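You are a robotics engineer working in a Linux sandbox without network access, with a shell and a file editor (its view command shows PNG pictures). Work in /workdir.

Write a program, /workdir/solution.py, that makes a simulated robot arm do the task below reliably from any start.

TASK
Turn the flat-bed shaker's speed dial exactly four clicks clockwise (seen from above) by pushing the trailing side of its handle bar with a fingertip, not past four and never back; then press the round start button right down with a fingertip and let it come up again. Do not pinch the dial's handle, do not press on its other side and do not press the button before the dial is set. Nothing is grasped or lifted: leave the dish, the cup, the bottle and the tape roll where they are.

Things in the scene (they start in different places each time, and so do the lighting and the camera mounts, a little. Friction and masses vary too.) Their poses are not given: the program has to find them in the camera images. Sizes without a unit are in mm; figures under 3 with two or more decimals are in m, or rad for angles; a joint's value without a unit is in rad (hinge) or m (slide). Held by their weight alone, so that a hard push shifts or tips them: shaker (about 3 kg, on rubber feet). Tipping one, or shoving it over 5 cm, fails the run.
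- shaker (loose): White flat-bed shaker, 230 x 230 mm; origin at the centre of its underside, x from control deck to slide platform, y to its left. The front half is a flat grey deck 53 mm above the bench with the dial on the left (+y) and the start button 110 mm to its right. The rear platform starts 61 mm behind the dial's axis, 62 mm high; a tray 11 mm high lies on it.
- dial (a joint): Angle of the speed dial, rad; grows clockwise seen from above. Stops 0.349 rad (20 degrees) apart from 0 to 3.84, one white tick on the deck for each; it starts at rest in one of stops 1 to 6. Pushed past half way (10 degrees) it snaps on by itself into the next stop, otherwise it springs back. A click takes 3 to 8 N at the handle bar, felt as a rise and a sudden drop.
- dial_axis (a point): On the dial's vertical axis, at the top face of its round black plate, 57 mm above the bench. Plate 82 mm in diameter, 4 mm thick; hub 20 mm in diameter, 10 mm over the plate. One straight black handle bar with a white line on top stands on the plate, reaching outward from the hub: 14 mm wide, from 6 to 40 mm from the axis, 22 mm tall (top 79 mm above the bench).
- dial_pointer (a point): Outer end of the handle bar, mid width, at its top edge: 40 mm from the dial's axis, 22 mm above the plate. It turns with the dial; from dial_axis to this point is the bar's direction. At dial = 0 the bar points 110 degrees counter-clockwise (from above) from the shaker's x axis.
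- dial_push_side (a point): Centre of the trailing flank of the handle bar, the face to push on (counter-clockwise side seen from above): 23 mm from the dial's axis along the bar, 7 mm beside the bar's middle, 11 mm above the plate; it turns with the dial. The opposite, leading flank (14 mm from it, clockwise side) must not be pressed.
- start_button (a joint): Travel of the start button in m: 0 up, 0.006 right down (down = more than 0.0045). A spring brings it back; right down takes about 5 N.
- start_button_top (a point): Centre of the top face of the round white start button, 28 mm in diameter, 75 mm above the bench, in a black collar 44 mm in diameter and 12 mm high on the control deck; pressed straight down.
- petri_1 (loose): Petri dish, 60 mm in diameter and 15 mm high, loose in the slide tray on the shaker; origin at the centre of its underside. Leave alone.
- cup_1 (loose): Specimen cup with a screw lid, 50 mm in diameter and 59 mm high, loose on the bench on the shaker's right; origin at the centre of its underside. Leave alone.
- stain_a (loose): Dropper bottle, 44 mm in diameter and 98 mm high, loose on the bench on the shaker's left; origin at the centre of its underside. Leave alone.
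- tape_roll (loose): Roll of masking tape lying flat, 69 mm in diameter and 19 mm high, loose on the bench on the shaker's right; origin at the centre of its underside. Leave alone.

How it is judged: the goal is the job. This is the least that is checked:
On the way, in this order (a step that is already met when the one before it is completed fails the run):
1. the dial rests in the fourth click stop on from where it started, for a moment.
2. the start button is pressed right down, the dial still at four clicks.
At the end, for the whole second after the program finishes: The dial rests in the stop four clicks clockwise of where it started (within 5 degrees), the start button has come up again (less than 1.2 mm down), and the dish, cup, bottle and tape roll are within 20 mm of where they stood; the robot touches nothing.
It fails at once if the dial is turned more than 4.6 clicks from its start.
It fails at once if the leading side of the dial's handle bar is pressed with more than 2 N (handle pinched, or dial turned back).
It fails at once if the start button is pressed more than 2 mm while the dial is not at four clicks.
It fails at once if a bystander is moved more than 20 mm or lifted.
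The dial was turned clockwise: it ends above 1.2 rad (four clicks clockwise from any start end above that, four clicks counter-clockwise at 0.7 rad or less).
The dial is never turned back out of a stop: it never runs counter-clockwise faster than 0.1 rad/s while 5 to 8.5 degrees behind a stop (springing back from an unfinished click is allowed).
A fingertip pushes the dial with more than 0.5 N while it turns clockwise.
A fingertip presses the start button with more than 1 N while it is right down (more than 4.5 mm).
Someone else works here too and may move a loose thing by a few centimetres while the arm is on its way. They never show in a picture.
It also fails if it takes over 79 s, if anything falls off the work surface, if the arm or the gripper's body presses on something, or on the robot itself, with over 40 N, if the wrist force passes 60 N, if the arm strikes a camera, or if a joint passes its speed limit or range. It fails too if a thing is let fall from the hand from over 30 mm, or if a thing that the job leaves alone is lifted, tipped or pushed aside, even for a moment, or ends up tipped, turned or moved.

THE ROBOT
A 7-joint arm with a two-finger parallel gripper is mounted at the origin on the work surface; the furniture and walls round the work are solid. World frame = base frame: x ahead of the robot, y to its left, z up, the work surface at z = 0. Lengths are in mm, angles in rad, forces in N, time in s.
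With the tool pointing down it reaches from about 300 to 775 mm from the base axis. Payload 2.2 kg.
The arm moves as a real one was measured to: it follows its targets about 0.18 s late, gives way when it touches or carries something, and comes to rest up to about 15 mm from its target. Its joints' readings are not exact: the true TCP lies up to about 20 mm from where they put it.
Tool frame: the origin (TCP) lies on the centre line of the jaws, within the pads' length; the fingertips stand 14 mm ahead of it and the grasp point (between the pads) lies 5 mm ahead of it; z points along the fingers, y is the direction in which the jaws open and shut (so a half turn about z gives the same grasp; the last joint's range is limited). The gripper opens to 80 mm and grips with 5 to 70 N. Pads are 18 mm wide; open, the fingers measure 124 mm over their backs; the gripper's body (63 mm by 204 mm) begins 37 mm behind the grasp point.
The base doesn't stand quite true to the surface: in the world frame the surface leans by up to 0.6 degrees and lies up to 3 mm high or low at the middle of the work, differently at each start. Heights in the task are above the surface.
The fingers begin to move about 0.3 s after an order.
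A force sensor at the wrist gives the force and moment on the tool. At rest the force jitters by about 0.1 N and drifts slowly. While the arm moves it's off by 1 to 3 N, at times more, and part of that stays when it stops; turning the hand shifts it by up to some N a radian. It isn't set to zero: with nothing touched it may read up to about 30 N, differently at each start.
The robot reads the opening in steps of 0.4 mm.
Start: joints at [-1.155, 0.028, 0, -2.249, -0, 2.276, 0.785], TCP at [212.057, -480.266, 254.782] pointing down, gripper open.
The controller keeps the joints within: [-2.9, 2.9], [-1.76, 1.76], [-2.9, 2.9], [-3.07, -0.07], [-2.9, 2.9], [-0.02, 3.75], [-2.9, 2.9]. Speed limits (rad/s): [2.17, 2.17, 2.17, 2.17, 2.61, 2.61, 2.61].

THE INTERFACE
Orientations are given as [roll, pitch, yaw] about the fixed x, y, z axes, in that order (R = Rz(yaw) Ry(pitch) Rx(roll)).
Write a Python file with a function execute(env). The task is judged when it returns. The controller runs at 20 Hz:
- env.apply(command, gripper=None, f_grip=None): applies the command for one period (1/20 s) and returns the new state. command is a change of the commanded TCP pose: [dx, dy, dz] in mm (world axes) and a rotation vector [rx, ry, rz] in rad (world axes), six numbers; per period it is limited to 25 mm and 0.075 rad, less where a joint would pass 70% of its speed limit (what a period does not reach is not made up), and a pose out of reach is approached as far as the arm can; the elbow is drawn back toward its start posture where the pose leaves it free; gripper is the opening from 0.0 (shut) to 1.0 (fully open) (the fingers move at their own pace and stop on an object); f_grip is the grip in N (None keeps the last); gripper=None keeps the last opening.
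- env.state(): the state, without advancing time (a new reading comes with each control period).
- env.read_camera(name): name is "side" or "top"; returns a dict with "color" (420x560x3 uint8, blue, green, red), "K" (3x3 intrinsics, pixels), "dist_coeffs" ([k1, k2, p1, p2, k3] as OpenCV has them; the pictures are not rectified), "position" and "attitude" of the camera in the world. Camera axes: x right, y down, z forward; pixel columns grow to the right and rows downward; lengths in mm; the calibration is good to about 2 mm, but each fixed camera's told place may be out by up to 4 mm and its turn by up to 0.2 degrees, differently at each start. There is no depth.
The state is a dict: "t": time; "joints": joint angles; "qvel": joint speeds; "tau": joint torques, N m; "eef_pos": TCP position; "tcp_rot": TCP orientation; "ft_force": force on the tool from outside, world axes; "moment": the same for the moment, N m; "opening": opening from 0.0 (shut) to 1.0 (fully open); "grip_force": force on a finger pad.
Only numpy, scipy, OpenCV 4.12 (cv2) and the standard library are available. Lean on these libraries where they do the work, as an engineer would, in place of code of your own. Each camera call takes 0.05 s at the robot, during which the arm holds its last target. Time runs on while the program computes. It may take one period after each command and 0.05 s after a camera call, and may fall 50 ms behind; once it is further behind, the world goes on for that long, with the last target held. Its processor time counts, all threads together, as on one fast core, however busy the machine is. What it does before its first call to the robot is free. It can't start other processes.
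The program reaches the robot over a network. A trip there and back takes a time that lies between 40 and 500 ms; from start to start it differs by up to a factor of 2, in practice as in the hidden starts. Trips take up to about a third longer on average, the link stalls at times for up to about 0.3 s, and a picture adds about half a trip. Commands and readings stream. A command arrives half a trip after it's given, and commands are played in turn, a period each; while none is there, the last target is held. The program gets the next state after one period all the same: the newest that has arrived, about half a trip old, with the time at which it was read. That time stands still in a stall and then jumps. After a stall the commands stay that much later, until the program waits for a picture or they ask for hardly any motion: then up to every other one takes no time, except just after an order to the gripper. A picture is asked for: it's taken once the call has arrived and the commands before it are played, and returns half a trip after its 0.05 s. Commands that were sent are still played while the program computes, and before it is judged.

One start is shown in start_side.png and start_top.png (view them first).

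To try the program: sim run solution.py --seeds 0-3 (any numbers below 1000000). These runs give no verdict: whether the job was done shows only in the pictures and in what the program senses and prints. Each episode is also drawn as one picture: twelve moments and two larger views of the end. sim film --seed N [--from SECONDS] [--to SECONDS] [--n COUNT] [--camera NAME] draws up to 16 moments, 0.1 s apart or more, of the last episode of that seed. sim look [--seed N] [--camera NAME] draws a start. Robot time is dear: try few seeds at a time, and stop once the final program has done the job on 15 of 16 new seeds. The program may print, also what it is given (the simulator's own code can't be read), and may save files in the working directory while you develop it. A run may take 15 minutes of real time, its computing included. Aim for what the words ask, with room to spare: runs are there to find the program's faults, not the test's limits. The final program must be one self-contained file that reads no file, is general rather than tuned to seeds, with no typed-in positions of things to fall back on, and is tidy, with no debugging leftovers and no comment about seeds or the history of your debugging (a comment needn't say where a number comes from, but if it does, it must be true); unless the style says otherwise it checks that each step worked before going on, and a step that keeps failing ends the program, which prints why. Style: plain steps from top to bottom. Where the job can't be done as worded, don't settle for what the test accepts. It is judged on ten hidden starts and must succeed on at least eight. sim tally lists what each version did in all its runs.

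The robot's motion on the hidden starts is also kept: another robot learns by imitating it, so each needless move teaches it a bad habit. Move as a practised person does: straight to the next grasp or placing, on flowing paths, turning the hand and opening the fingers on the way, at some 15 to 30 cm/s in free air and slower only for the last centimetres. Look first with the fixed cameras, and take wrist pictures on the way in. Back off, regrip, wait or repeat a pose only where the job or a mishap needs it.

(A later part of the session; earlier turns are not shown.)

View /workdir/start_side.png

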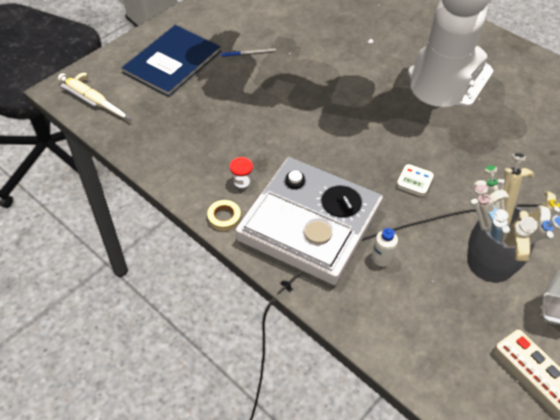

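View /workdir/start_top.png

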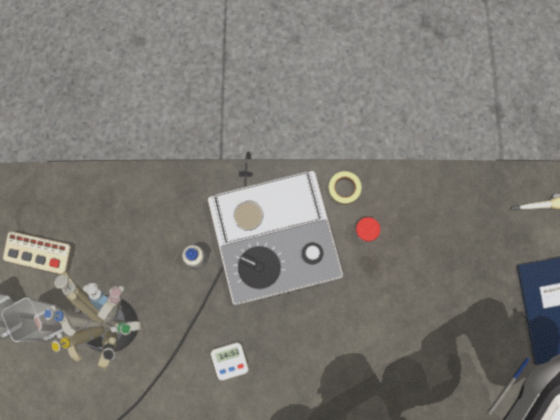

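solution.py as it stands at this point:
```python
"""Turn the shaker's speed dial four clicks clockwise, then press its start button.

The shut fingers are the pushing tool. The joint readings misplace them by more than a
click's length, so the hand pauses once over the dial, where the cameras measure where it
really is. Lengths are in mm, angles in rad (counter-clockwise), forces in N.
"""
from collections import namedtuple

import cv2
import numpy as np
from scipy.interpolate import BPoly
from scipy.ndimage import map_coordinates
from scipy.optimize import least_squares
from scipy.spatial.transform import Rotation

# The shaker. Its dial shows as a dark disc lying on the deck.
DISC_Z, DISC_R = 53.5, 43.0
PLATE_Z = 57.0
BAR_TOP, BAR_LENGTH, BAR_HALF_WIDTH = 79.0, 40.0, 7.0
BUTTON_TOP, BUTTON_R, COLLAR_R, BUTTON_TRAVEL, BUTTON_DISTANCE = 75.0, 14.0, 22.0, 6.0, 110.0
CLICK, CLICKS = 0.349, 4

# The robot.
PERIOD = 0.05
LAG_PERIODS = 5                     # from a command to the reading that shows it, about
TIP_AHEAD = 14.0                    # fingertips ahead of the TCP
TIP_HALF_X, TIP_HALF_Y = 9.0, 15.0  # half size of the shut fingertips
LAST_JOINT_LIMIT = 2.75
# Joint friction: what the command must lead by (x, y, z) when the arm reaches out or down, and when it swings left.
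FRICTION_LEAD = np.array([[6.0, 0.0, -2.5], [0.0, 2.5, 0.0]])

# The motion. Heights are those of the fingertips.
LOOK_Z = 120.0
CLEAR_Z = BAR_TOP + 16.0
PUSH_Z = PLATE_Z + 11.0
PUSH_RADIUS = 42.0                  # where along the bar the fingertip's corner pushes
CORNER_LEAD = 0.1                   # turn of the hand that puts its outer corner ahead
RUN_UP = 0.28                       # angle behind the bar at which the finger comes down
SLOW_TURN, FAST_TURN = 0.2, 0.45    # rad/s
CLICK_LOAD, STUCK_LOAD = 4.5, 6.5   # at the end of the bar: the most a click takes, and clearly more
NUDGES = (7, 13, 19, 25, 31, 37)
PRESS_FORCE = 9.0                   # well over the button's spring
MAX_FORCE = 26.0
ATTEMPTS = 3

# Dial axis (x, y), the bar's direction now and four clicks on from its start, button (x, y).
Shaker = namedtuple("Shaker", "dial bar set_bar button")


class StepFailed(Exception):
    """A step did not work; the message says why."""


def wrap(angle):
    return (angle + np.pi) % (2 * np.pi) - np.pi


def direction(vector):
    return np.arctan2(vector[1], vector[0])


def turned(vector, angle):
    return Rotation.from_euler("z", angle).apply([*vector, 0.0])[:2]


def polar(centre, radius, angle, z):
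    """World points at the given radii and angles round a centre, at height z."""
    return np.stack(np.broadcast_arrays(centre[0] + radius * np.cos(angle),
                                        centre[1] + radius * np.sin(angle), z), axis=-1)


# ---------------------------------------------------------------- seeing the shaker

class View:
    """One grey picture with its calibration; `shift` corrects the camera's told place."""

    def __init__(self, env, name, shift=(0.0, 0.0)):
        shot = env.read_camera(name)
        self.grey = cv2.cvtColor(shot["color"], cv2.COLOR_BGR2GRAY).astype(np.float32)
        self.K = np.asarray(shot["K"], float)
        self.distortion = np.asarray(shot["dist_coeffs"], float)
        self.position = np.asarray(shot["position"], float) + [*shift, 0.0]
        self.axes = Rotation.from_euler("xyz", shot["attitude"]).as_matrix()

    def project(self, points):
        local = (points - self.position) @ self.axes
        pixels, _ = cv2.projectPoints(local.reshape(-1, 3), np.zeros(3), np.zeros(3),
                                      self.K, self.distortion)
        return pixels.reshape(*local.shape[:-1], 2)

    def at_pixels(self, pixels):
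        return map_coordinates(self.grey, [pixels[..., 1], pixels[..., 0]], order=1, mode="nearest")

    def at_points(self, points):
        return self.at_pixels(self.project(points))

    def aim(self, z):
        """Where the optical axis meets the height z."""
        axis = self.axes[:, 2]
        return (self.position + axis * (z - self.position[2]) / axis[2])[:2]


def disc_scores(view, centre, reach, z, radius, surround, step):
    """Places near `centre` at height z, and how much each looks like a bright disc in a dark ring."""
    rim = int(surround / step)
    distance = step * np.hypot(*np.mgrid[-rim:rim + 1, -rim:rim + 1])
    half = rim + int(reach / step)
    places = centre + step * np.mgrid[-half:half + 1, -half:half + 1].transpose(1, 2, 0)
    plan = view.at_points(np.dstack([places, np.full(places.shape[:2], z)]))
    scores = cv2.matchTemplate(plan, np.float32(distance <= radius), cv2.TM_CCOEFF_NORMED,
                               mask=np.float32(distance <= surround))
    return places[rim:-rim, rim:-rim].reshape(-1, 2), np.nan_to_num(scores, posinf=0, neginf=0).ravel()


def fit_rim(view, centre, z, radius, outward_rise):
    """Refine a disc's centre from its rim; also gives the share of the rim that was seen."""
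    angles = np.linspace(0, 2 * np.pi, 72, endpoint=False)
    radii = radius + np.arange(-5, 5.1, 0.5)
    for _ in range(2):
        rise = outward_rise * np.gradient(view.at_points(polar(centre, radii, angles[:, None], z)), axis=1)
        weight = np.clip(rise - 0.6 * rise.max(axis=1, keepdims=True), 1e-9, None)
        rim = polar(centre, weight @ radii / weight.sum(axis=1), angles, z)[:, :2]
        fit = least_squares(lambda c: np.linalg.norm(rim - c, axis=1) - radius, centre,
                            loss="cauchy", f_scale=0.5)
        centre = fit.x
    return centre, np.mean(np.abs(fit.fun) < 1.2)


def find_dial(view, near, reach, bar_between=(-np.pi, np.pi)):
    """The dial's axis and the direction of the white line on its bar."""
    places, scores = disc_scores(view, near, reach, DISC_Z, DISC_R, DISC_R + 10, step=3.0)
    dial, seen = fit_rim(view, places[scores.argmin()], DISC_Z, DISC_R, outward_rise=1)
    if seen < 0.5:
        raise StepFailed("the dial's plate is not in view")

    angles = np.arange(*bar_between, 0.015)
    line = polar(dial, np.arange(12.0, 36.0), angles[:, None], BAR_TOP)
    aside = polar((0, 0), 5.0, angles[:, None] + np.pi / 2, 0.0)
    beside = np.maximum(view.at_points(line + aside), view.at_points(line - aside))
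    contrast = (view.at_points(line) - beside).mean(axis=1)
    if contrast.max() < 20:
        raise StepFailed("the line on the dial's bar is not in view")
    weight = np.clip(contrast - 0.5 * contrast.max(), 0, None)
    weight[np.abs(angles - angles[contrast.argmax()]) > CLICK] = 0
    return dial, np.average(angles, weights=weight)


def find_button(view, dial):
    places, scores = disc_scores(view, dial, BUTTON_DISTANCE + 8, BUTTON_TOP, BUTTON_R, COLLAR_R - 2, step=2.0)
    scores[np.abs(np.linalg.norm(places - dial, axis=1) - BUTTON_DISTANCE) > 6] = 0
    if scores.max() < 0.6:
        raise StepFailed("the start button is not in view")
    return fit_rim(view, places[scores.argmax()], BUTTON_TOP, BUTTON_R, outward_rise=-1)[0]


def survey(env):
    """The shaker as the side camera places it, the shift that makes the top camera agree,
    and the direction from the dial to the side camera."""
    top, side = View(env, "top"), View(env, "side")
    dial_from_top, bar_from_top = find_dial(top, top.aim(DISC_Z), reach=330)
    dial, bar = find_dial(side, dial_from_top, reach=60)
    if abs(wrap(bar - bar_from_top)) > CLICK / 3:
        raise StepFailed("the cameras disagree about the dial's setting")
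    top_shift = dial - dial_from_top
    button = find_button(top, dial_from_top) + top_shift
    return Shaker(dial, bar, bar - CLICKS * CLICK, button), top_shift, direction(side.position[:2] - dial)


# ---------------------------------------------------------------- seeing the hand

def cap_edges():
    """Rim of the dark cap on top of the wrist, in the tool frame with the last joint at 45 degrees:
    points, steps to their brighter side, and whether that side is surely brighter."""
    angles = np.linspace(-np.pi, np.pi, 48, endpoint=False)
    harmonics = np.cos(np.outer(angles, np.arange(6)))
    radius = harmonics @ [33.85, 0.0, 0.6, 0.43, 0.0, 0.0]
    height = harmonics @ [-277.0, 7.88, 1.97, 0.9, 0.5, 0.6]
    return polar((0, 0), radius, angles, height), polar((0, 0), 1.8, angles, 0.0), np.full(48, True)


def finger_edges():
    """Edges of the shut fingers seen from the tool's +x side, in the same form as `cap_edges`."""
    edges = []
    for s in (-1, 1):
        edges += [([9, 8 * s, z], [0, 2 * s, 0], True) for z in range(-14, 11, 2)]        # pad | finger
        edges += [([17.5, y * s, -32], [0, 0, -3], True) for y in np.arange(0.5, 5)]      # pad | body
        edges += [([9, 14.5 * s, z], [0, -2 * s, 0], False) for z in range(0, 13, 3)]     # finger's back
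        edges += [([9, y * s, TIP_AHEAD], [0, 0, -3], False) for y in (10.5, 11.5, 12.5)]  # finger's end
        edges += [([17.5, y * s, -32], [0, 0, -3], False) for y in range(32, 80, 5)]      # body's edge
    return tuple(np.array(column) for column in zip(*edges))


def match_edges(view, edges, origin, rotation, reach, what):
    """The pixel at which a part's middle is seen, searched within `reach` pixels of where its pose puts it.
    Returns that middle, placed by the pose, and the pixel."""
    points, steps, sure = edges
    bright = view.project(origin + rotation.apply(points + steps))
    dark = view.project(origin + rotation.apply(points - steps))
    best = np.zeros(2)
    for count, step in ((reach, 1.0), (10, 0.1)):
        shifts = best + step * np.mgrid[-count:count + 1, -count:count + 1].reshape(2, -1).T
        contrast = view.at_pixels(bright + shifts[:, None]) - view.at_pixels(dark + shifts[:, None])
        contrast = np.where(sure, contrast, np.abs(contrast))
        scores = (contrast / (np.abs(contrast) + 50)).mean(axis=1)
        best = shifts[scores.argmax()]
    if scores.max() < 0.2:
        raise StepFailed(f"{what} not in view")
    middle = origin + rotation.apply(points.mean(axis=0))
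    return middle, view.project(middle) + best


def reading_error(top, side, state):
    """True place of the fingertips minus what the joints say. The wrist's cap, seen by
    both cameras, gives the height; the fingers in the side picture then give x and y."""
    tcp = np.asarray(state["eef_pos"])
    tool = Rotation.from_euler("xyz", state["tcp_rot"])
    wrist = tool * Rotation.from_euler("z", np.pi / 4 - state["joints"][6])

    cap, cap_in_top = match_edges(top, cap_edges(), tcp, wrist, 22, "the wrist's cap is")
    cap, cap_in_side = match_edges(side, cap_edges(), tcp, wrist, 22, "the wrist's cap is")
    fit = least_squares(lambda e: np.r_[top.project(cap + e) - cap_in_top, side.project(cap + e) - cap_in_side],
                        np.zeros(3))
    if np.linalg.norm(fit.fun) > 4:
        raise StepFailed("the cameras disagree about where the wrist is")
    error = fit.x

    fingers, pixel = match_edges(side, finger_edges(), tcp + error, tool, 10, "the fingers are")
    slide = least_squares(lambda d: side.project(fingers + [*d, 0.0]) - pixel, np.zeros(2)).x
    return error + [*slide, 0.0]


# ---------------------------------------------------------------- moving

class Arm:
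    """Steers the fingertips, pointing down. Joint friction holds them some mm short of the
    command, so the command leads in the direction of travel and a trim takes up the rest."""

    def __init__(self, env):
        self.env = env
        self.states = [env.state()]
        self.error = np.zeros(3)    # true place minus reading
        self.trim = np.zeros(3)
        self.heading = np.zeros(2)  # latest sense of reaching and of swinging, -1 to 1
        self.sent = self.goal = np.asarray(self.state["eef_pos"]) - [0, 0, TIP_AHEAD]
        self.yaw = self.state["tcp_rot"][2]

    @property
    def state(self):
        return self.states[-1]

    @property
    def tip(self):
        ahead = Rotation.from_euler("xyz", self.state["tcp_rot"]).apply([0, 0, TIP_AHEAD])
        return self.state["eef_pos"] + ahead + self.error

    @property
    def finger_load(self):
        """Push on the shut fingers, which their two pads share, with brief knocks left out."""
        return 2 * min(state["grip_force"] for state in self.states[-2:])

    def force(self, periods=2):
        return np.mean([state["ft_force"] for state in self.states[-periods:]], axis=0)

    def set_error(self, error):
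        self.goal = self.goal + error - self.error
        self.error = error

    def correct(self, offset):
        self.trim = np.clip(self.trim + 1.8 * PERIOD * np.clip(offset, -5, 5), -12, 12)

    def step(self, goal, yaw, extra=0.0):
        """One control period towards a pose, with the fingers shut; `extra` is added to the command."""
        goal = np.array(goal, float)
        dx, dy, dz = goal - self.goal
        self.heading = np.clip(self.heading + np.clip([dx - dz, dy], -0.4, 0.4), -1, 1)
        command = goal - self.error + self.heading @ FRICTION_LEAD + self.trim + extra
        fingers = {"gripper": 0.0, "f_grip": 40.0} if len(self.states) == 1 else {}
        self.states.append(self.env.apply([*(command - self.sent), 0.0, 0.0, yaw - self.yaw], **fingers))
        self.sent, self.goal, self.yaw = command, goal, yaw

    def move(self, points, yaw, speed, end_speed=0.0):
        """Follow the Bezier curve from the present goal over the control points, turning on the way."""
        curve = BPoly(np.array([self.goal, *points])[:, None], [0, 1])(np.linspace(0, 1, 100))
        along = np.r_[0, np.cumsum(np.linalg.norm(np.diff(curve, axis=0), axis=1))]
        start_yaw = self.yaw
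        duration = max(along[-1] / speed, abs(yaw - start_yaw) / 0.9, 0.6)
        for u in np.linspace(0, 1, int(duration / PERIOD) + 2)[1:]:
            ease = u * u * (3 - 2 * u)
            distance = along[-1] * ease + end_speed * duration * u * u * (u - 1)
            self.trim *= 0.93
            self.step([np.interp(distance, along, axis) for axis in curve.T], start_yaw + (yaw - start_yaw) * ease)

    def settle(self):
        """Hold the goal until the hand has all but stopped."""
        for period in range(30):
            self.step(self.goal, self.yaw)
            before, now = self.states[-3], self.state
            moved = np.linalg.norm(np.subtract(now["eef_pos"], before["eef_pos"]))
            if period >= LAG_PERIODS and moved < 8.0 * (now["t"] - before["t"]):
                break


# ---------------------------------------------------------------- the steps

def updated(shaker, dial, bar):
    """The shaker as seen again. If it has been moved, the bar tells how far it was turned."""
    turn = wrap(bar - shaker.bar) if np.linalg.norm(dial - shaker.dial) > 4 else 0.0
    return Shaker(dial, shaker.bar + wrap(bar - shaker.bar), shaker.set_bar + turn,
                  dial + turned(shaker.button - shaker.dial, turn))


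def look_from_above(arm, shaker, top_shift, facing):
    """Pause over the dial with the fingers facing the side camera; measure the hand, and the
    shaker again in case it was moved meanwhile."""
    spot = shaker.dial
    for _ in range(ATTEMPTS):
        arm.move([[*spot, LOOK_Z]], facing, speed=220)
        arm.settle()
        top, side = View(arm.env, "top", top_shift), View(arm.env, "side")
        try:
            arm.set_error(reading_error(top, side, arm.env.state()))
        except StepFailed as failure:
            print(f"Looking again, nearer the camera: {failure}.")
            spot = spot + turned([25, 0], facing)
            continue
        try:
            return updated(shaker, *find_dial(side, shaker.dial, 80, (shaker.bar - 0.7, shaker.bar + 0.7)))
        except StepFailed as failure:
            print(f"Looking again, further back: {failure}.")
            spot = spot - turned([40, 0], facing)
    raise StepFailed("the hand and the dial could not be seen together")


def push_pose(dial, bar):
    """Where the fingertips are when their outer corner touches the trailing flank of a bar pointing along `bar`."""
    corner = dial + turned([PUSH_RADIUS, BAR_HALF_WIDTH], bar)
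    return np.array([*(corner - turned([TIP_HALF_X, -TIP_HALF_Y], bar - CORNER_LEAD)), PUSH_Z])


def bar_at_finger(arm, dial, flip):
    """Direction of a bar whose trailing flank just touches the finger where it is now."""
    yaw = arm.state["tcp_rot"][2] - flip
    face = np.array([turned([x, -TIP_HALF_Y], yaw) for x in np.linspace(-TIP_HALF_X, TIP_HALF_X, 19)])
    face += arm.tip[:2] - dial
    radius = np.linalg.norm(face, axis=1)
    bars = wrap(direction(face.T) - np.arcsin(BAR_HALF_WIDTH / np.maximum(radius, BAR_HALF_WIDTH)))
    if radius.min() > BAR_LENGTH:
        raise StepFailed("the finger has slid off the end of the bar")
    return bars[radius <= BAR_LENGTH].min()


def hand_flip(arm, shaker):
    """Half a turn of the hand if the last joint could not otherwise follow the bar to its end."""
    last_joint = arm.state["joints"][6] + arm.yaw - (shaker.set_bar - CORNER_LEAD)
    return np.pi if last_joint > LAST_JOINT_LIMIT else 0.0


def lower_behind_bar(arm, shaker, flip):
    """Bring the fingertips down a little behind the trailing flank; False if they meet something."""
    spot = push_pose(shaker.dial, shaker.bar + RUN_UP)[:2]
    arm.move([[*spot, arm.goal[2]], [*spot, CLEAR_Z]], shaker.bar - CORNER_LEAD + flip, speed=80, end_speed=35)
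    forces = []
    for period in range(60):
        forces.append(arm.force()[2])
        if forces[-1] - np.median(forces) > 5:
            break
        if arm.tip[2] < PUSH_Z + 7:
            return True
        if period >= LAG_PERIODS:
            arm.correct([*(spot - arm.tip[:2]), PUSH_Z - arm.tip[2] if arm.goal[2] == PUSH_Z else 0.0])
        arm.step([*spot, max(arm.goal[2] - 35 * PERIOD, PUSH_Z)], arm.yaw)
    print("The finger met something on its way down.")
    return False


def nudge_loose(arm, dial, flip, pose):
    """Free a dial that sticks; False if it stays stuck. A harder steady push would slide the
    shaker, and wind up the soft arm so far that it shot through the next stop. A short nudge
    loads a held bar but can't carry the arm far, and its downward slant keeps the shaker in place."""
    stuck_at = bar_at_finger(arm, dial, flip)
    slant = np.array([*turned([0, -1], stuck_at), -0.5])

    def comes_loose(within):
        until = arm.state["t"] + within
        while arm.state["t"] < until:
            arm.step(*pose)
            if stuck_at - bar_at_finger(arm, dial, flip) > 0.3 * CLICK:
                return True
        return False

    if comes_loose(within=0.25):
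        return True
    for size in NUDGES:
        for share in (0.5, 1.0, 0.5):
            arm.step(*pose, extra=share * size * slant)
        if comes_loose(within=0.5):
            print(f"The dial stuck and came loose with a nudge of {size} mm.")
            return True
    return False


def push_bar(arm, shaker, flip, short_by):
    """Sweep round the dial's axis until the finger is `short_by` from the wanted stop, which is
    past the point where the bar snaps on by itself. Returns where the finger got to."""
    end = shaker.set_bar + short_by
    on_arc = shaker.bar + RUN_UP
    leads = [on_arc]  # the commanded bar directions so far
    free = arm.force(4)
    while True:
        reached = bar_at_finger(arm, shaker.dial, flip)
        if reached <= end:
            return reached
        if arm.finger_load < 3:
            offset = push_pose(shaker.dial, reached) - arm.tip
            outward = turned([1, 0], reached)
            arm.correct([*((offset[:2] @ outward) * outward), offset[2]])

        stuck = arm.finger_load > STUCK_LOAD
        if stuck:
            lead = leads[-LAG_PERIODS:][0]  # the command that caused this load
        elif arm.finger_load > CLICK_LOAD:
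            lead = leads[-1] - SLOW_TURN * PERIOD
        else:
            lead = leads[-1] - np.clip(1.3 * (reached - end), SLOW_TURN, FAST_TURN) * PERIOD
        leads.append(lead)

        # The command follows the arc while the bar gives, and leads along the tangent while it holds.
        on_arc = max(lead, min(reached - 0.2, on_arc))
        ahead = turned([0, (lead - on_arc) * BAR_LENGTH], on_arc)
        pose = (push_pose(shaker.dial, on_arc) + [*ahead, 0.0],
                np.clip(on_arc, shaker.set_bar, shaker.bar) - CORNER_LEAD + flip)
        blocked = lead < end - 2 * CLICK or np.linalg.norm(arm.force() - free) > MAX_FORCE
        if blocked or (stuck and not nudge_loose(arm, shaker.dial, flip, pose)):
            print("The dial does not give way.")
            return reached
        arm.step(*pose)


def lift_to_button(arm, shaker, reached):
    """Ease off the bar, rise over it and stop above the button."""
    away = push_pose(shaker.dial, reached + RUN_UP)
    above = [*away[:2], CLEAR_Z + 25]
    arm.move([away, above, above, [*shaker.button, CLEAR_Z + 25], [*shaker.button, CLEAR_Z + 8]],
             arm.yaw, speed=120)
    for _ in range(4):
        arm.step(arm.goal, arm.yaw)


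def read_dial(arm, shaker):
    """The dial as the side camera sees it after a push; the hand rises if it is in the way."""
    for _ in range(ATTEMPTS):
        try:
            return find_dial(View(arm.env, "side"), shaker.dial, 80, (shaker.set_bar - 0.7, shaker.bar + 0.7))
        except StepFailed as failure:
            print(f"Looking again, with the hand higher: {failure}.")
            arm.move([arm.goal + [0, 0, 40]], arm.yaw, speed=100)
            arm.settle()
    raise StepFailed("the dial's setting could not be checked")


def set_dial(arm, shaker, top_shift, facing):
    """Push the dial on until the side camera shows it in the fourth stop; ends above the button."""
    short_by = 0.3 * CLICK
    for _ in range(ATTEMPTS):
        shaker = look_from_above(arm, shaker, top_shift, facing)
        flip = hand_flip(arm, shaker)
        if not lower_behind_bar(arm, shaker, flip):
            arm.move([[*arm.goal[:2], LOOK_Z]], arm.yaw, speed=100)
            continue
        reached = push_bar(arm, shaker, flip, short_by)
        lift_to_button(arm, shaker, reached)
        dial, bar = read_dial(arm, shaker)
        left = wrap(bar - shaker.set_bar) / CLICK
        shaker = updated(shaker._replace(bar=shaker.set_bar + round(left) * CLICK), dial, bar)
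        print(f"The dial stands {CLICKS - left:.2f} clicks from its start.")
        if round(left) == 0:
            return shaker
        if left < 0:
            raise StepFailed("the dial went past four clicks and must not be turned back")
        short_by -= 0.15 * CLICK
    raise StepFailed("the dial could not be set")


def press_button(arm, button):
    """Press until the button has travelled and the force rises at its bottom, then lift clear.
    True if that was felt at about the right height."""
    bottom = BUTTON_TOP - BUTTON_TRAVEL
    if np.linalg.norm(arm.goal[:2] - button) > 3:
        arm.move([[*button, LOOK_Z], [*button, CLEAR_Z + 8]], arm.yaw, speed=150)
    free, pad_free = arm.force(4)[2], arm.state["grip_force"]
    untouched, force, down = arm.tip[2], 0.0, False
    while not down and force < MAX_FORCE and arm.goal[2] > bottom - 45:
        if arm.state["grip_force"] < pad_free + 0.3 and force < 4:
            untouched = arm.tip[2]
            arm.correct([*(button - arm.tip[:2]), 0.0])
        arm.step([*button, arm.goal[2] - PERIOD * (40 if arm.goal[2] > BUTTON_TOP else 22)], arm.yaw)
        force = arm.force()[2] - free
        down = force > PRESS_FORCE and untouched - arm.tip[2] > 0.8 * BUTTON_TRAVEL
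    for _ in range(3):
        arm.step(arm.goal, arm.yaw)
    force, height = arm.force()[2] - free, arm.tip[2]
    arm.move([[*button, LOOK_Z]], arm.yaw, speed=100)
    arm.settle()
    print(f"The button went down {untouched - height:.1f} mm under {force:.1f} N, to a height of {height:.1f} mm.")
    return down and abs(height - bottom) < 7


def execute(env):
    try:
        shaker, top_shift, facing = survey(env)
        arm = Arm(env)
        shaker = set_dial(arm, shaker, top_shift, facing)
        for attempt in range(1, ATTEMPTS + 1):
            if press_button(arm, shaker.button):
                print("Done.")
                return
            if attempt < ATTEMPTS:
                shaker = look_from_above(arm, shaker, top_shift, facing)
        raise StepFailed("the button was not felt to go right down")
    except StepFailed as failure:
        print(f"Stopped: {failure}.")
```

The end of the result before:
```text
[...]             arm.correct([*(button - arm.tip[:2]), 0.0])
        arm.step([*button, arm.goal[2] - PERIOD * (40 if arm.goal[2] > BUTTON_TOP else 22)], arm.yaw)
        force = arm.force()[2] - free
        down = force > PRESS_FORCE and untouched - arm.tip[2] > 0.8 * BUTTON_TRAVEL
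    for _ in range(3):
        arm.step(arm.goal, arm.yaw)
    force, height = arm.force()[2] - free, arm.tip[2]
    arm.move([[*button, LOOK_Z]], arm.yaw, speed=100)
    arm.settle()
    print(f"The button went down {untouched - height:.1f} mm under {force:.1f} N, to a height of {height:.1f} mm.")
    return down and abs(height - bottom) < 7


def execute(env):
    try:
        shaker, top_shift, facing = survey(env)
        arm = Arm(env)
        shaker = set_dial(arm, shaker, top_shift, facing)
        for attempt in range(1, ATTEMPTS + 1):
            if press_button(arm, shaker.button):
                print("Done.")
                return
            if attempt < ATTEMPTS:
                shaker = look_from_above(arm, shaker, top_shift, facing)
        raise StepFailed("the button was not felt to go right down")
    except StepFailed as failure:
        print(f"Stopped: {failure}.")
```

```bash
cd /workdir; cat > bf.py <<'E'
import pickle,sys,numpy as np,glob
from scipy.spatial.transform import Rotation
np.set_printoptions(precision=1,suppress=True,floatmode='fixed',linewidth=200)
import solution as S
f=sorted(glob.glob('data/r_*'))[int(sys.argv[1])]; k=int(sys.argv[2])
shots,log=pickle.load(open(f,'rb'))
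class E:
    def __init__(s,d): s.d=d
    def read_camera(s,n): return s.d[n]
sh,_,_=S.survey(E({'top':shots[0],'side':shots[1]}))
I=[i for i,l in enumerate(log) if l['fn']=='push_bar']; f0=log[I[0]]['st']['ft_force'];m0=log[I[0]]['st']['moment']; r=0
for i in range(I[0],I[-1]+1):
    l=log[i]; s=l['st']; r=l['loc'].get('reached',r); n=round((sh.bar-r)/.349); b=sh.bar-n*.349
    if s['grip_force']==0: f0=.7*f0+.3*s['ft_force']; m0=.7*m0+.3*s['moment']
    Rz=Rotation.from_euler('z',-b); R=Rotation.from_euler('xyz',s['tcp_rot'])
    tip=s['eef_pos']+R.apply([0,0,14])+l['err']; p=Rz.apply(tip-[*sh.dial,0]); F=Rz.apply(s['ft_force']-f0); M=Rz.apply(s['moment']-m0)*1000
    sensor=Rz.apply(tip-R.apply([0,0,205])-[*sh.dial,0])
    tq=M[2]+sensor[0]*F[1]-sensor[1]*F[0]
    if i%k==0 and s['grip_force']>0: print(i,l['fn'][:5],'n',n,'at %.2f'%((sh.bar-r)/.349),'tip',p,'yaw %.0f'%np.degrees(S.wrap(2*(s['tcp_rot'][2]-b))/2),'F(out,ccw,up)',F,'g %.1f'%s['grip_force'],'torque %.0f'%tq)
E
python3 bf.py -1 4; echo; for i in 9 10 11 12 13 14; do python3 -c "
import glob;print($i,sorted(glob.glob('data/r_*'))[$i])"; done; ls data/r_*
```

```text
124 push_ n 0 at 0.00 tip [32.4 22.1 68.1] yaw -8 F(out,ccw,up) [1.3 3.3 0.6] g 1.8 torque 121
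128 push_ n 0 at 0.09 tip [34.1 22.2 67.9] yaw -12 F(out,ccw,up) [-0.8  3.8  0.9] g 2.2 torque 154
132 push_ n 0 at 0.12 tip [35.1 22.1 68.1] yaw -16 F(out,ccw,up) [-0.1  5.7  2.5] g 3.1 torque 209
136 comes n 0 at 0.13 tip [35.4 21.9 68.2] yaw -17 F(out,ccw,up) [0.8 7.3 3.0] g 4.0 torque 276
140 nudge n 0 at 0.13 tip [35.6 22.0 68.1] yaw -18 F(out,ccw,up) [0.6 6.6 3.1] g 3.6 torque 242
144 comes n 0 at 0.13 tip [35.7 21.9 68.2] yaw -18 F(out,ccw,up) [0.8 7.2 3.3] g 4.2 torque 267
148 comes n 0 at 0.13 tip [35.8 21.9 68.0] yaw -19 F(out,ccw,up) [-0.6  7.2  4.9] g 4.3 torque 288
152 comes n 0 at 0.13 tip [35.9 22.0 68.0] yaw -19 F(out,ccw,up) [-0.4  7.2  5.3] g 4.3 torque 286
156 comes n 0 at 0.13 tip [35.9 21.9 67.9] yaw -19 F(out,ccw,up) [-0.3  7.7  5.4] g 4.3 torque 300
160 comes n 0 at 0.13 tip [36.0 21.7 67.9] yaw -19 F(out,ccw,up) [-1.5  9.0  6.8] g 5.1 torque 361
164 comes n 0 at 0.13 tip [36.1 21.7 67.9] yaw -19 F(out,ccw,up) [-1.5  8.8  7.5] g 5.2 torque 360
168 nudge n 0 at 0.13 tip [36.1 21.8 67.9] yaw -19 F(out,ccw,up) [-1.2  8.7  7.5] g 5.2 torque 355
172 comes n 0 at 0.13 tip [36.0 17.5 68.2] yaw -19 F(out,ccw,up) [ 0.8  0.3 -0.0] g 0.6 torque 12
176 push_ n 1 at 0.91 tip [26.0 22.3 68.0] yaw 0 F(out,ccw,up) [0.1 0.9 0.3] g 0.2 torque 30
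180 push_ n 1 at 1.01 tip [27.5 22.1 68.0] yaw -3 F(out,ccw,up) [-2.1  2.4  1.6] g 1.0 torque 101
184 push_ n 1 at 1.07 tip [29.2 22.1 68.0] yaw -8 F(out,ccw,up) [-3.2  4.5  2.9] g 2.4 torque 178
188 push_ n 1 at 1.10 tip [30.4 22.1 68.0] yaw -12 F(out,ccw,up) [-4.4  6.0  2.8] g 3.3 torque 239
192 comes n 1 at 1.11 tip [30.8 22.0 68.0] yaw -14 F(out,ccw,up) [-4.3  7.1  3.1] g 3.8 torque 279
196 nudge n 1 at 1.11 tip [31.0 22.3 68.0] yaw -14 F(out,ccw,up) [-4.5  5.3  2.6] g 3.0 torque 219
200 comes n 1 at 1.11 tip [31.1 21.9 67.9] yaw -15 F(out,ccw,up) [-5.0  8.0  4.9] g 4.7 torque 304
204 comes n 1 at 1.11 tip [31.2 22.1 67.8] yaw -15 F(out,ccw,up) [-5.6  6.6  5.0] g 3.9 torque 273
208 nudge n 1 at 1.11 tip [31.2 22.2 67.8] yaw -15 F(out,ccw,up) [-5.5  6.6  5.0] g 3.9 torque 276
212 comes n 1 at 1.11 tip [31.2 21.9 67.9] yaw -15 F(out,ccw,up) [-5.5  8.3  4.7] g 4.6 torque 330
216 comes n 1 at 1.11 tip [31.4 22.0 67.7] yaw -15 F(out,ccw,up) [-6.0  7.1  5.9] g 4.2 torque 294
220 comes n 1 at 1.11 tip [31.3 22.0 67.7] yaw -15 F(out,ccw,up) [-6.0  7.4  5.9] g 4.3 torque 302
224 comes n 1 at 1.11 tip [31.4 22.0 67.7] yaw -15 F(out,ccw,up) [-6.0  7.4  6.1] g 4.3 torque 305
228 comes n 1 at 1.11 tip [31.4 21.7 67.6] yaw -15 F(out,ccw,up) [-7.1  9.1  8.1] g 5.3 torque 377
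232 comes n 1 at 1.11 tip [31.6 21.9 67.6] yaw -15 F(out,ccw,up) [-6.6  8.3  6.9] g 4.9 torque 335
236 nudge n 1 at 1.11 tip [31.5 21.9 67.6] yaw -15 F(out,ccw,up) [-6.6  8.3  6.8] g 4.9 torque 346
240 comes n 1 at 1.11 tip [33.0 16.8 67.1] yaw -15 F(out,ccw,up) [-0.6  0.1  0.4] g 0.2 torque 5
252 push_ n 2 at 2.04 tip [35.0 21.6 68.6] yaw -3 F(out,ccw,up) [-3.0  2.1  1.5] g 1.3 torque 110
256 push_ n 2 at 2.07 tip [36.5 21.5 68.5] yaw -8 F(out,ccw,up) [-3.1  4.2  1.9] g 1.9 torque 179
260 push_ n 2 at 2.10 tip [37.6 21.4 68.5] yaw -12 F(out,ccw,up) [-2.6  4.9  1.9] g 2.5 torque 176
264 push_ n 2 at 2.12 tip [37.9 21.1 68.5] yaw -13 F(out,ccw,up) [-3.0  6.0  2.3] g 3.0 torque 233
268 push_ n 2 at 2.13 tip [38.0 21.1 68.5] yaw -14 F(out,ccw,up) [-2.8  6.9  2.2] g 3.1 torque 262
272 push_ n 2 at 2.13 tip [38.1 21.0 68.5] yaw -14 F(out,ccw,up) [-3.1  6.4  2.5] g 3.3 torque 246
276 comes n 2 at 2.13 tip [38.1 20.9 68.5] yaw -14 F(out,ccw,up) [-2.8  7.4  2.8] g 3.5 torque 274
280 nudge n 2 at 2.13 tip [38.1 20.8 68.6] yaw -15 F(out,ccw,up) [-2.1  7.4  2.9] g 3.6 torque 270
284 comes n 2 at 2.13 tip [38.1 20.6 68.5] yaw -15 F(out,ccw,up) [-1.9  9.4  3.8] g 4.8 torque 339
288 comes n 2 at 2.13 tip [38.2 20.8 68.4] yaw -15 F(out,ccw,up) [-2.8  7.7  3.7] g 3.7 torque 285
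292 nudge n 2 at 2.13 tip [38.2 20.9 68.4] yaw -15 F(out,ccw,up) [-2.9  7.3  3.6] g 3.6 torque 279
296 comes n 2 at 2.13 tip [38.2 20.7 68.5] yaw -15 F(out,ccw,up) [-2.1  8.9  3.8] g 4.5 torque 317
300 comes n 2 at 2.13 tip [38.4 20.8 68.2] yaw -15 F(out,ccw,up) [-3.6  7.3  5.1] g 3.7 torque 275
304 comes n 2 at 2.13 tip [38.4 20.9 68.3] yaw -15 F(out,ccw,up) [-3.7  7.3  5.0] g 3.7 torque 281
308 comes n 2 at 2.13 tip [38.4 20.9 68.3] yaw -15 F(out,ccw,up) [-3.3  7.6  5.0] g 3.7 torque 282
312 comes n 2 at 2.13 tip [38.6 20.7 68.1] yaw -15 F(out,ccw,up) [-4.9  7.7  6.2] g 3.9 torque 303
316 comes n 2 at 2.13 tip [38.6 20.8 68.1] yaw -15 F(out,ccw,up) [-4.7  7.8  5.7] g 3.9 torque 311
320 nudge n 2 at 2.13 tip [38.6 20.8 68.1] yaw -15 F(out,ccw,up) [-4.6  7.5  5.6] g 3.8 torque 298
324 comes n 2 at 2.13 tip [39.4 17.1 67.5] yaw -16 F(out,ccw,up) [0.5 0.3 0.7] g 0.7 torque 13
328 push_ n 3 at 3.02 tip [33.8 22.2 67.4] yaw 4 F(out,ccw,up) [-0.4  1.7 -0.8] g 0.8 torque 36
332 push_ n 3 at 3.02 tip [35.8 22.1 67.9] yaw 2 F(out,ccw,up) [0.4 0.2 0.3] g 0.2 torque -23
336 push_ n 3 at 3.06 tip [38.8 21.2 68.2] yaw -2 F(out,ccw,up) [-1.8  2.5  1.9] g 1.4 torque 72
340 push_ n 3 at 3.08 tip [39.3 21.0 68.1] yaw -4 F(out,ccw,up) [-1.4  3.3  1.2] g 1.7 torque 105
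344 push_ n 3 at 3.09 tip [39.3 20.8 68.2] yaw -5 F(out,ccw,up) [-0.4  3.6  0.3] g 1.9 torque 105
348 push_ n 3 at 3.10 tip [39.4 20.7 68.2] yaw -5 F(out,ccw,up) [0.2 4.0 0.1] g 2.2 torque 107
352 push_ n 3 at 3.11 tip [39.4 20.6 68.2] yaw -5 F(out,ccw,up) [0.5 4.8 0.0] g 2.5 torque 130
356 push_ n 3 at 3.12 tip [39.4 20.6 68.3] yaw -5 F(out,ccw,up) [0.8 5.6 0.1] g 2.7 torque 162
360 push_ n 3 at 3.13 tip [39.4 20.4 68.3] yaw -5 F(out,ccw,up) [ 0.9  6.4 -0.1] g 3.1 torque 194
364 comes n 3 at 3.13 tip [39.4 20.2 68.2] yaw -6 F(out,ccw,up) [ 1.2  7.3 -0.2] g 3.5 torque 216
368 comes n 3 at 3.13 tip [39.5 20.1 68.2] yaw -6 F(out,ccw,up) [ 1.1  7.7 -0.4] g 3.7 torque 228
372 comes n 3 at 3.13 tip [39.5 20.1 68.2] yaw -6 F(out,ccw,up) [0.9 7.6 0.0] g 3.7 torque 225
376 comes n 3 at 3.13 tip [39.7 20.1 68.0] yaw -6 F(out,ccw,up) [-0.4  7.1  1.7] g 3.7 torque 215
380 comes n 3 at 3.13 tip [39.7 20.1 68.1] yaw -6 F(out,ccw,up) [-0.4  6.9  1.7] g 3.8 torque 206
384 nudge n 3 at 3.13 tip [39.7 20.1 68.0] yaw -6 F(out,ccw,up) [-0.2  6.8  1.5] g 3.7 torque 200
388 comes n 3 at 3.13 tip [40.1 16.5 68.2] yaw -6 F(out,ccw,up) [1.0 2.0 1.4] g 1.2 torque 37

9 data/r_9224176184.pkl
10 data/r_9224180745.pkl
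11 data/r_9224183843.pkl
12 data/r_9224206917.pkl
13 data/r_9224207748.pkl
14 data/r_9224435221.pkl
data/r_9223288511.pkl
data/r_9223543755.pkl
data/r_9223573381.pkl
data/r_9223580556.pkl
data/r_9223834805.pkl
data/r_9223905283.pkl
data/r_9224083945.pkl
data/r_9224088283.pkl
data/r_9224176083.pkl
data/r_9224176184.pkl
data/r_9224180745.pkl
data/r_9224183843.pkl
data/r_9224206917.pkl
data/r_9224207748.pkl
data/r_9224435221.pkl
data/r_9224608134.pkl
data/r_9224641624.pkl
data/r_9224654547.pkl
```

```bash
cd /workdir; python3 - <<'E'
s=open('solution.py').read()
def rep(a,b):
    global s
    assert a in s,a
    s=s.replace(a,b)
rep("NUDGES = (7, 13, 19, 25, 31, 37)\n","NUDGES = (12, 18, 24, 30, 36)       # sizes of the nudges tried on a dial that sticks\n")
rep("comes_loose(within=0.5)","comes_loose(within=0.4)")
rep("# where along the bar the fingertip's corner pushes","# the fingertip's outer corner just overhangs the bar's end")
rep('"""Where the fingertips are when their outer corner touches the trailing flank of a bar pointing along `bar`."""',
    '"""Where the fingertips are when they touch the trailing flank of a bar pointing along `bar`."""')
rep('f"{what} not in view"','f"the cameras do not show {what}"')
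s=s.replace('"the wrist\'s cap is"','"the wrist\'s cap"').replace('"the fingers are"','"the fingers"')
rep(" itself. Returns where the finger got to.\"\"\""," itself.\"\"\"")
rep("""        if reached <= end:
            return reached
""","""        if reached <= end:
            return
""")
rep("""            print("The dial does not give way.")
            return reached
""","""            raise StepFailed("the dial does not give way")
""")
rep("""def lift_to_button(arm, shaker, reached):""","""def lift_to_button(arm, shaker, flip):""")
rep("""    away = push_pose(shaker.dial, reached + RUN_UP)
""","""    away = arm.tip + [*turned([0, RUN_UP * BAR_LENGTH], arm.yaw - flip), 0.0]
""")
rep("""        reached = push_bar(arm, shaker, flip, short_by)
        lift_to_button(arm, shaker, reached)
""","""        try:
            push_bar(arm, shaker, flip, short_by)
        except StepFailed as failure:
            print(f"The push was broken off: {failure}.")
        lift_to_button(arm, shaker, flip)
""")
rep("""    free, pad_free = arm.force(4)[2], arm.state["grip_force"]""","""    free = arm.force(4)[2]""")
rep("""arm.state["grip_force"] < pad_free + 0.3""","""arm.state["grip_force"] < 0.3""")
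rep("""# Joint friction: what the command must lead by (x, y, z) when the arm reaches out or down, and when it swings left.
""","""# What joint friction makes the command lead by (x, y, z): reaching out or down, and swinging left.
""")
open('solution.py','w').write(s)
E
sim run solution.py --seeds 100-105 | grep -v drawn
```

```text
seed 100: ran (17.51 s)
  peaks (forces smoothed over 0.04 s; joint_speed as a share of its limit): {'wrist_N': 12.2, 'joint_speed': 0.45}
  printed:
    The dial stuck and came loose with a nudge of 24 mm.
    The dial stands 4.01 clicks from its start.
    The button went down 8.0 mm under 11.2 N, to a height of 69.8 mm.
    Done.
seed 101: ran (17.83 s)
  peaks (forces smoothed over 0.04 s; joint_speed as a share of its limit): {'wrist_N': 12.61, 'joint_speed': 0.36}
  printed:
    The dial stuck and came loose with a nudge of 12 mm.
    The dial stands 4.09 clicks from its start.
    The button went down 7.3 mm under 10.8 N, to a height of 70.0 mm.
    Done.
seed 102: ran (16.21 s)
  peaks (forces smoothed over 0.04 s; joint_speed as a share of its limit): {'wrist_N': 15.07, 'joint_speed': 0.47}
  printed:
    The dial stands 4.00 clicks from its start.
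    The button went down 6.8 mm under 12.0 N, to a height of 68.0 mm.
    Done.
seed 103: ran (16.85 s)
  peaks (forces smoothed over 0.04 s; joint_speed as a share of its limit): {'wrist_N': 13.11, 'joint_speed': 0.47}
  printed:
    The dial stuck and came loose with a nudge of 12 mm.
    The dial stands 4.03 clicks from its start.
    The button went down 7.2 mm under 10.2 N, to a height of 69.6 mm.
    Done.
seed 104: ran (18.4 s)
  peaks (forces smoothed over 0.04 s; joint_speed as a share of its limit): {'wrist_N': 15.9, 'joint_speed': 0.25}
  printed:
    The dial stuck and came loose with a nudge of 12 mm.
    The dial stands 3.98 clicks from its start.
    The button went down 7.0 mm under 12.7 N, to a height of 69.3 mm.
    Done.
seed 105: ran (17.02 s)
  peaks (forces smoothed over 0.04 s; joint_speed as a share of its limit): {'wrist_N': 13.97, 'joint_speed': 0.24}
  printed:
    The dial stands 4.03 clicks from its start.
    The button went down 6.7 mm under 12.4 N, to a height of 70.0 mm.
    Done.
6 run
```

```bash
cd /workdir; sim run solution.py --seeds 106-110 | grep -v drawn
```

```text
seed 106: ran (16.78 s)
  peaks (forces smoothed over 0.04 s; joint_speed as a share of its limit): {'wrist_N': 12.79, 'joint_speed': 0.47}
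  printed:
    The dial stands 4.04 clicks from its start.
    The button went down 7.5 mm under 9.9 N, to a height of 68.8 mm.
    Done.
seed 107: ran (17.25 s)
  peaks (forces smoothed over 0.04 s; joint_speed as a share of its limit): {'wrist_N': 14.23, 'joint_speed': 0.46}
  printed:
    The dial stands 3.98 clicks from its start.
    The button went down 7.8 mm under 11.4 N, to a height of 69.8 mm.
    Done.
seed 108: ran (15.75 s)
  peaks (forces smoothed over 0.04 s; joint_speed as a share of its limit): {'wrist_N': 13.27, 'joint_speed': 0.46}
  printed:
    The dial stands 4.00 clicks from its start.
    The button went down 7.7 mm under 10.3 N, to a height of 71.3 mm.
    Done.
seed 109: ran (18.37 s)
  peaks (forces smoothed over 0.04 s; joint_speed as a share of its limit): {'wrist_N': 14.94, 'joint_speed': 0.33}
  printed:
    The dial stuck and came loose with a nudge of 24 mm.
    The dial stands 4.05 clicks from its start.
    The button went down 6.7 mm under 12.7 N, to a height of 71.2 mm.
    Done.
seed 110: ran (16.61 s)
  peaks (forces smoothed over 0.04 s; joint_speed as a share of its limit): {'wrist_N': 13.15, 'joint_speed': 0.32}
  printed:
    The dial stands 4.08 clicks from its start.
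    The button went down 8.0 mm under 10.8 N, to a height of 71.7 mm.
    Done.
5 run
```

```bash
cd /workdir; sim run solution.py --seeds 111-115; sim tally
```

```text
seed 111: ran (19.99 s, 0.05 s of it while the program computed)
  peaks (forces smoothed over 0.04 s; joint_speed as a share of its limit): {'wrist_N': 15.71, 'joint_speed': 0.41}
  printed:
    The dial stuck and came loose with a nudge of 12 mm.
    The dial stuck and came loose with a nudge of 12 mm.
    The dial stands 4.09 clicks from its start.
    The button went down 6.8 mm under 11.8 N, to a height of 71.2 mm.
    Done.
seed 112: ran (17.57 s)
  peaks (forces smoothed over 0.04 s; joint_speed as a share of its limit): {'wrist_N': 16.13, 'joint_speed': 0.37}
  printed:
    The dial stands 4.07 clicks from its start.
    The button went down 7.8 mm under 12.5 N, to a height of 67.5 mm.
    Done.
seed 113: ran (16.15 s)
  peaks (forces smoothed over 0.04 s; joint_speed as a share of its limit): {'wrist_N': 13.84, 'joint_speed': 0.31}
  printed:
    The dial stands 4.05 clicks from its start.
    The button went down 7.7 mm under 11.5 N, to a height of 70.4 mm.
    Done.
seed 114: ran (15.93 s)
  peaks (forces smoothed over 0.04 s; joint_speed as a share of its limit): {'wrist_N': 13.92, 'joint_speed': 0.2}
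  printed:
    The dial stands 4.09 clicks from its start.
    The button went down 8.4 mm under 11.4 N, to a height of 71.7 mm.
    Done.
seed 115: ran (16.6 s)
  peaks (forces smoothed over 0.04 s; joint_speed as a share of its limit): {'wrist_N': 15.38, 'joint_speed': 0.37}
  printed:
    The dial stands 4.03 clicks from its start.
    The button went down 6.9 mm under 12.4 N, to a height of 69.0 mm.
    Done.
seed 111 drawn, picture: /workdir/pics/film_49_111.png
seed 112 drawn, picture: /workdir/pics/film_49_112.png
seed 113 drawn, picture: /workdir/pics/film_49_113.png
seed 114 drawn, picture: /workdir/pics/film_49_114.png
seed 115 drawn, picture: /workdir/pics/film_49_115.png
5 run
version 1, grab.py: 12 runs, on seeds 0-11; peak wrist force 0 N, highest fall 0 mm, largest shift of a thing to be left alone 0 mm
version 2, ex.py: 1 runs, on seeds 0; peak wrist force 12 N, highest fall 0 mm, largest shift of a thing to be left alone 0 mm
version 3, dev.py: 1 runs, on seeds 0; peak wrist force 12 N, highest fall 0 mm, largest shift of a thing to be left alone 0 mm
version 4, dev.py: 3 runs, on seeds 6-7,11; peak wrist force 18 N, highest fall 0 mm, largest shift of a thing to be left alone 31 mm
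version 5, dev.py: 2 runs, on seeds 6,11; peak wrist force 16 N, highest fall 0 mm, largest shift of a thing to be left alone 98 mm
version 6, dev.py: 2 runs, on seeds 6,11; peak wrist force 17 N, highest fall 0 mm, largest shift of a thing to be left alone 0 mm
version 7, dev.py: 6 runs, on seeds 12-17; peak wrist force 16 N, highest fall 0 mm, largest shift of a thing to be left alone 0 mm
version 8, dev.py: 1 runs, on seeds 11; peak wrist force 16 N, highest fall 0 mm, largest shift of a thing to be left alone 0 mm
version 9, dev.py: 2 runs, on seeds 7-8; peak wrist force 1 N, highest fall 0 mm, largest shift of a thing to be left alone 0 mm
version 10, dev.py: 1 runs, on seeds 16; peak wrist force 14 N, highest fall 0 mm, largest shift of a thing to be left alone 0 mm
version 11, dev.py: 2 runs, on seeds 6,11; peak wrist force 16 N, highest fall 0 mm, largest shift of a thing to be left alone 0 mm
version 12, solution.py as it stands: 16 runs, on seeds 100-115; peak wrist force 16 N, highest fall 0 mm, largest shift of a thing to be left alone 0 mm
```

View /workdir/pics/film_49_111.png

```bash
cd /workdir; grep -n -i -E "seed|open\(|pickle|debug" solution.py; awk 'length>120' solution.py; wc -l solution.py
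```

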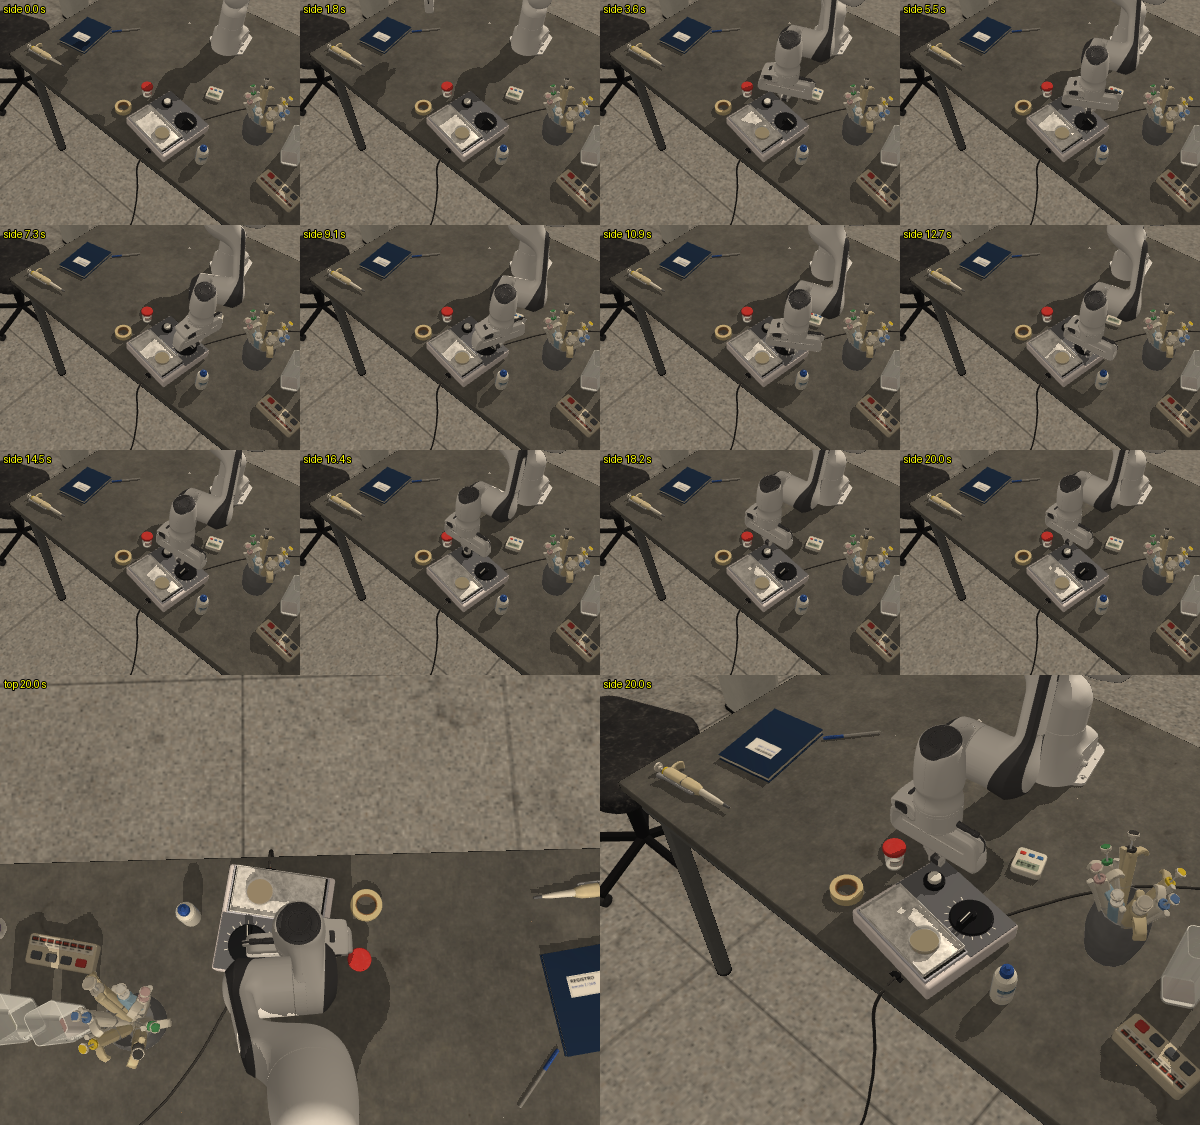

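```text
523 solution.py
```

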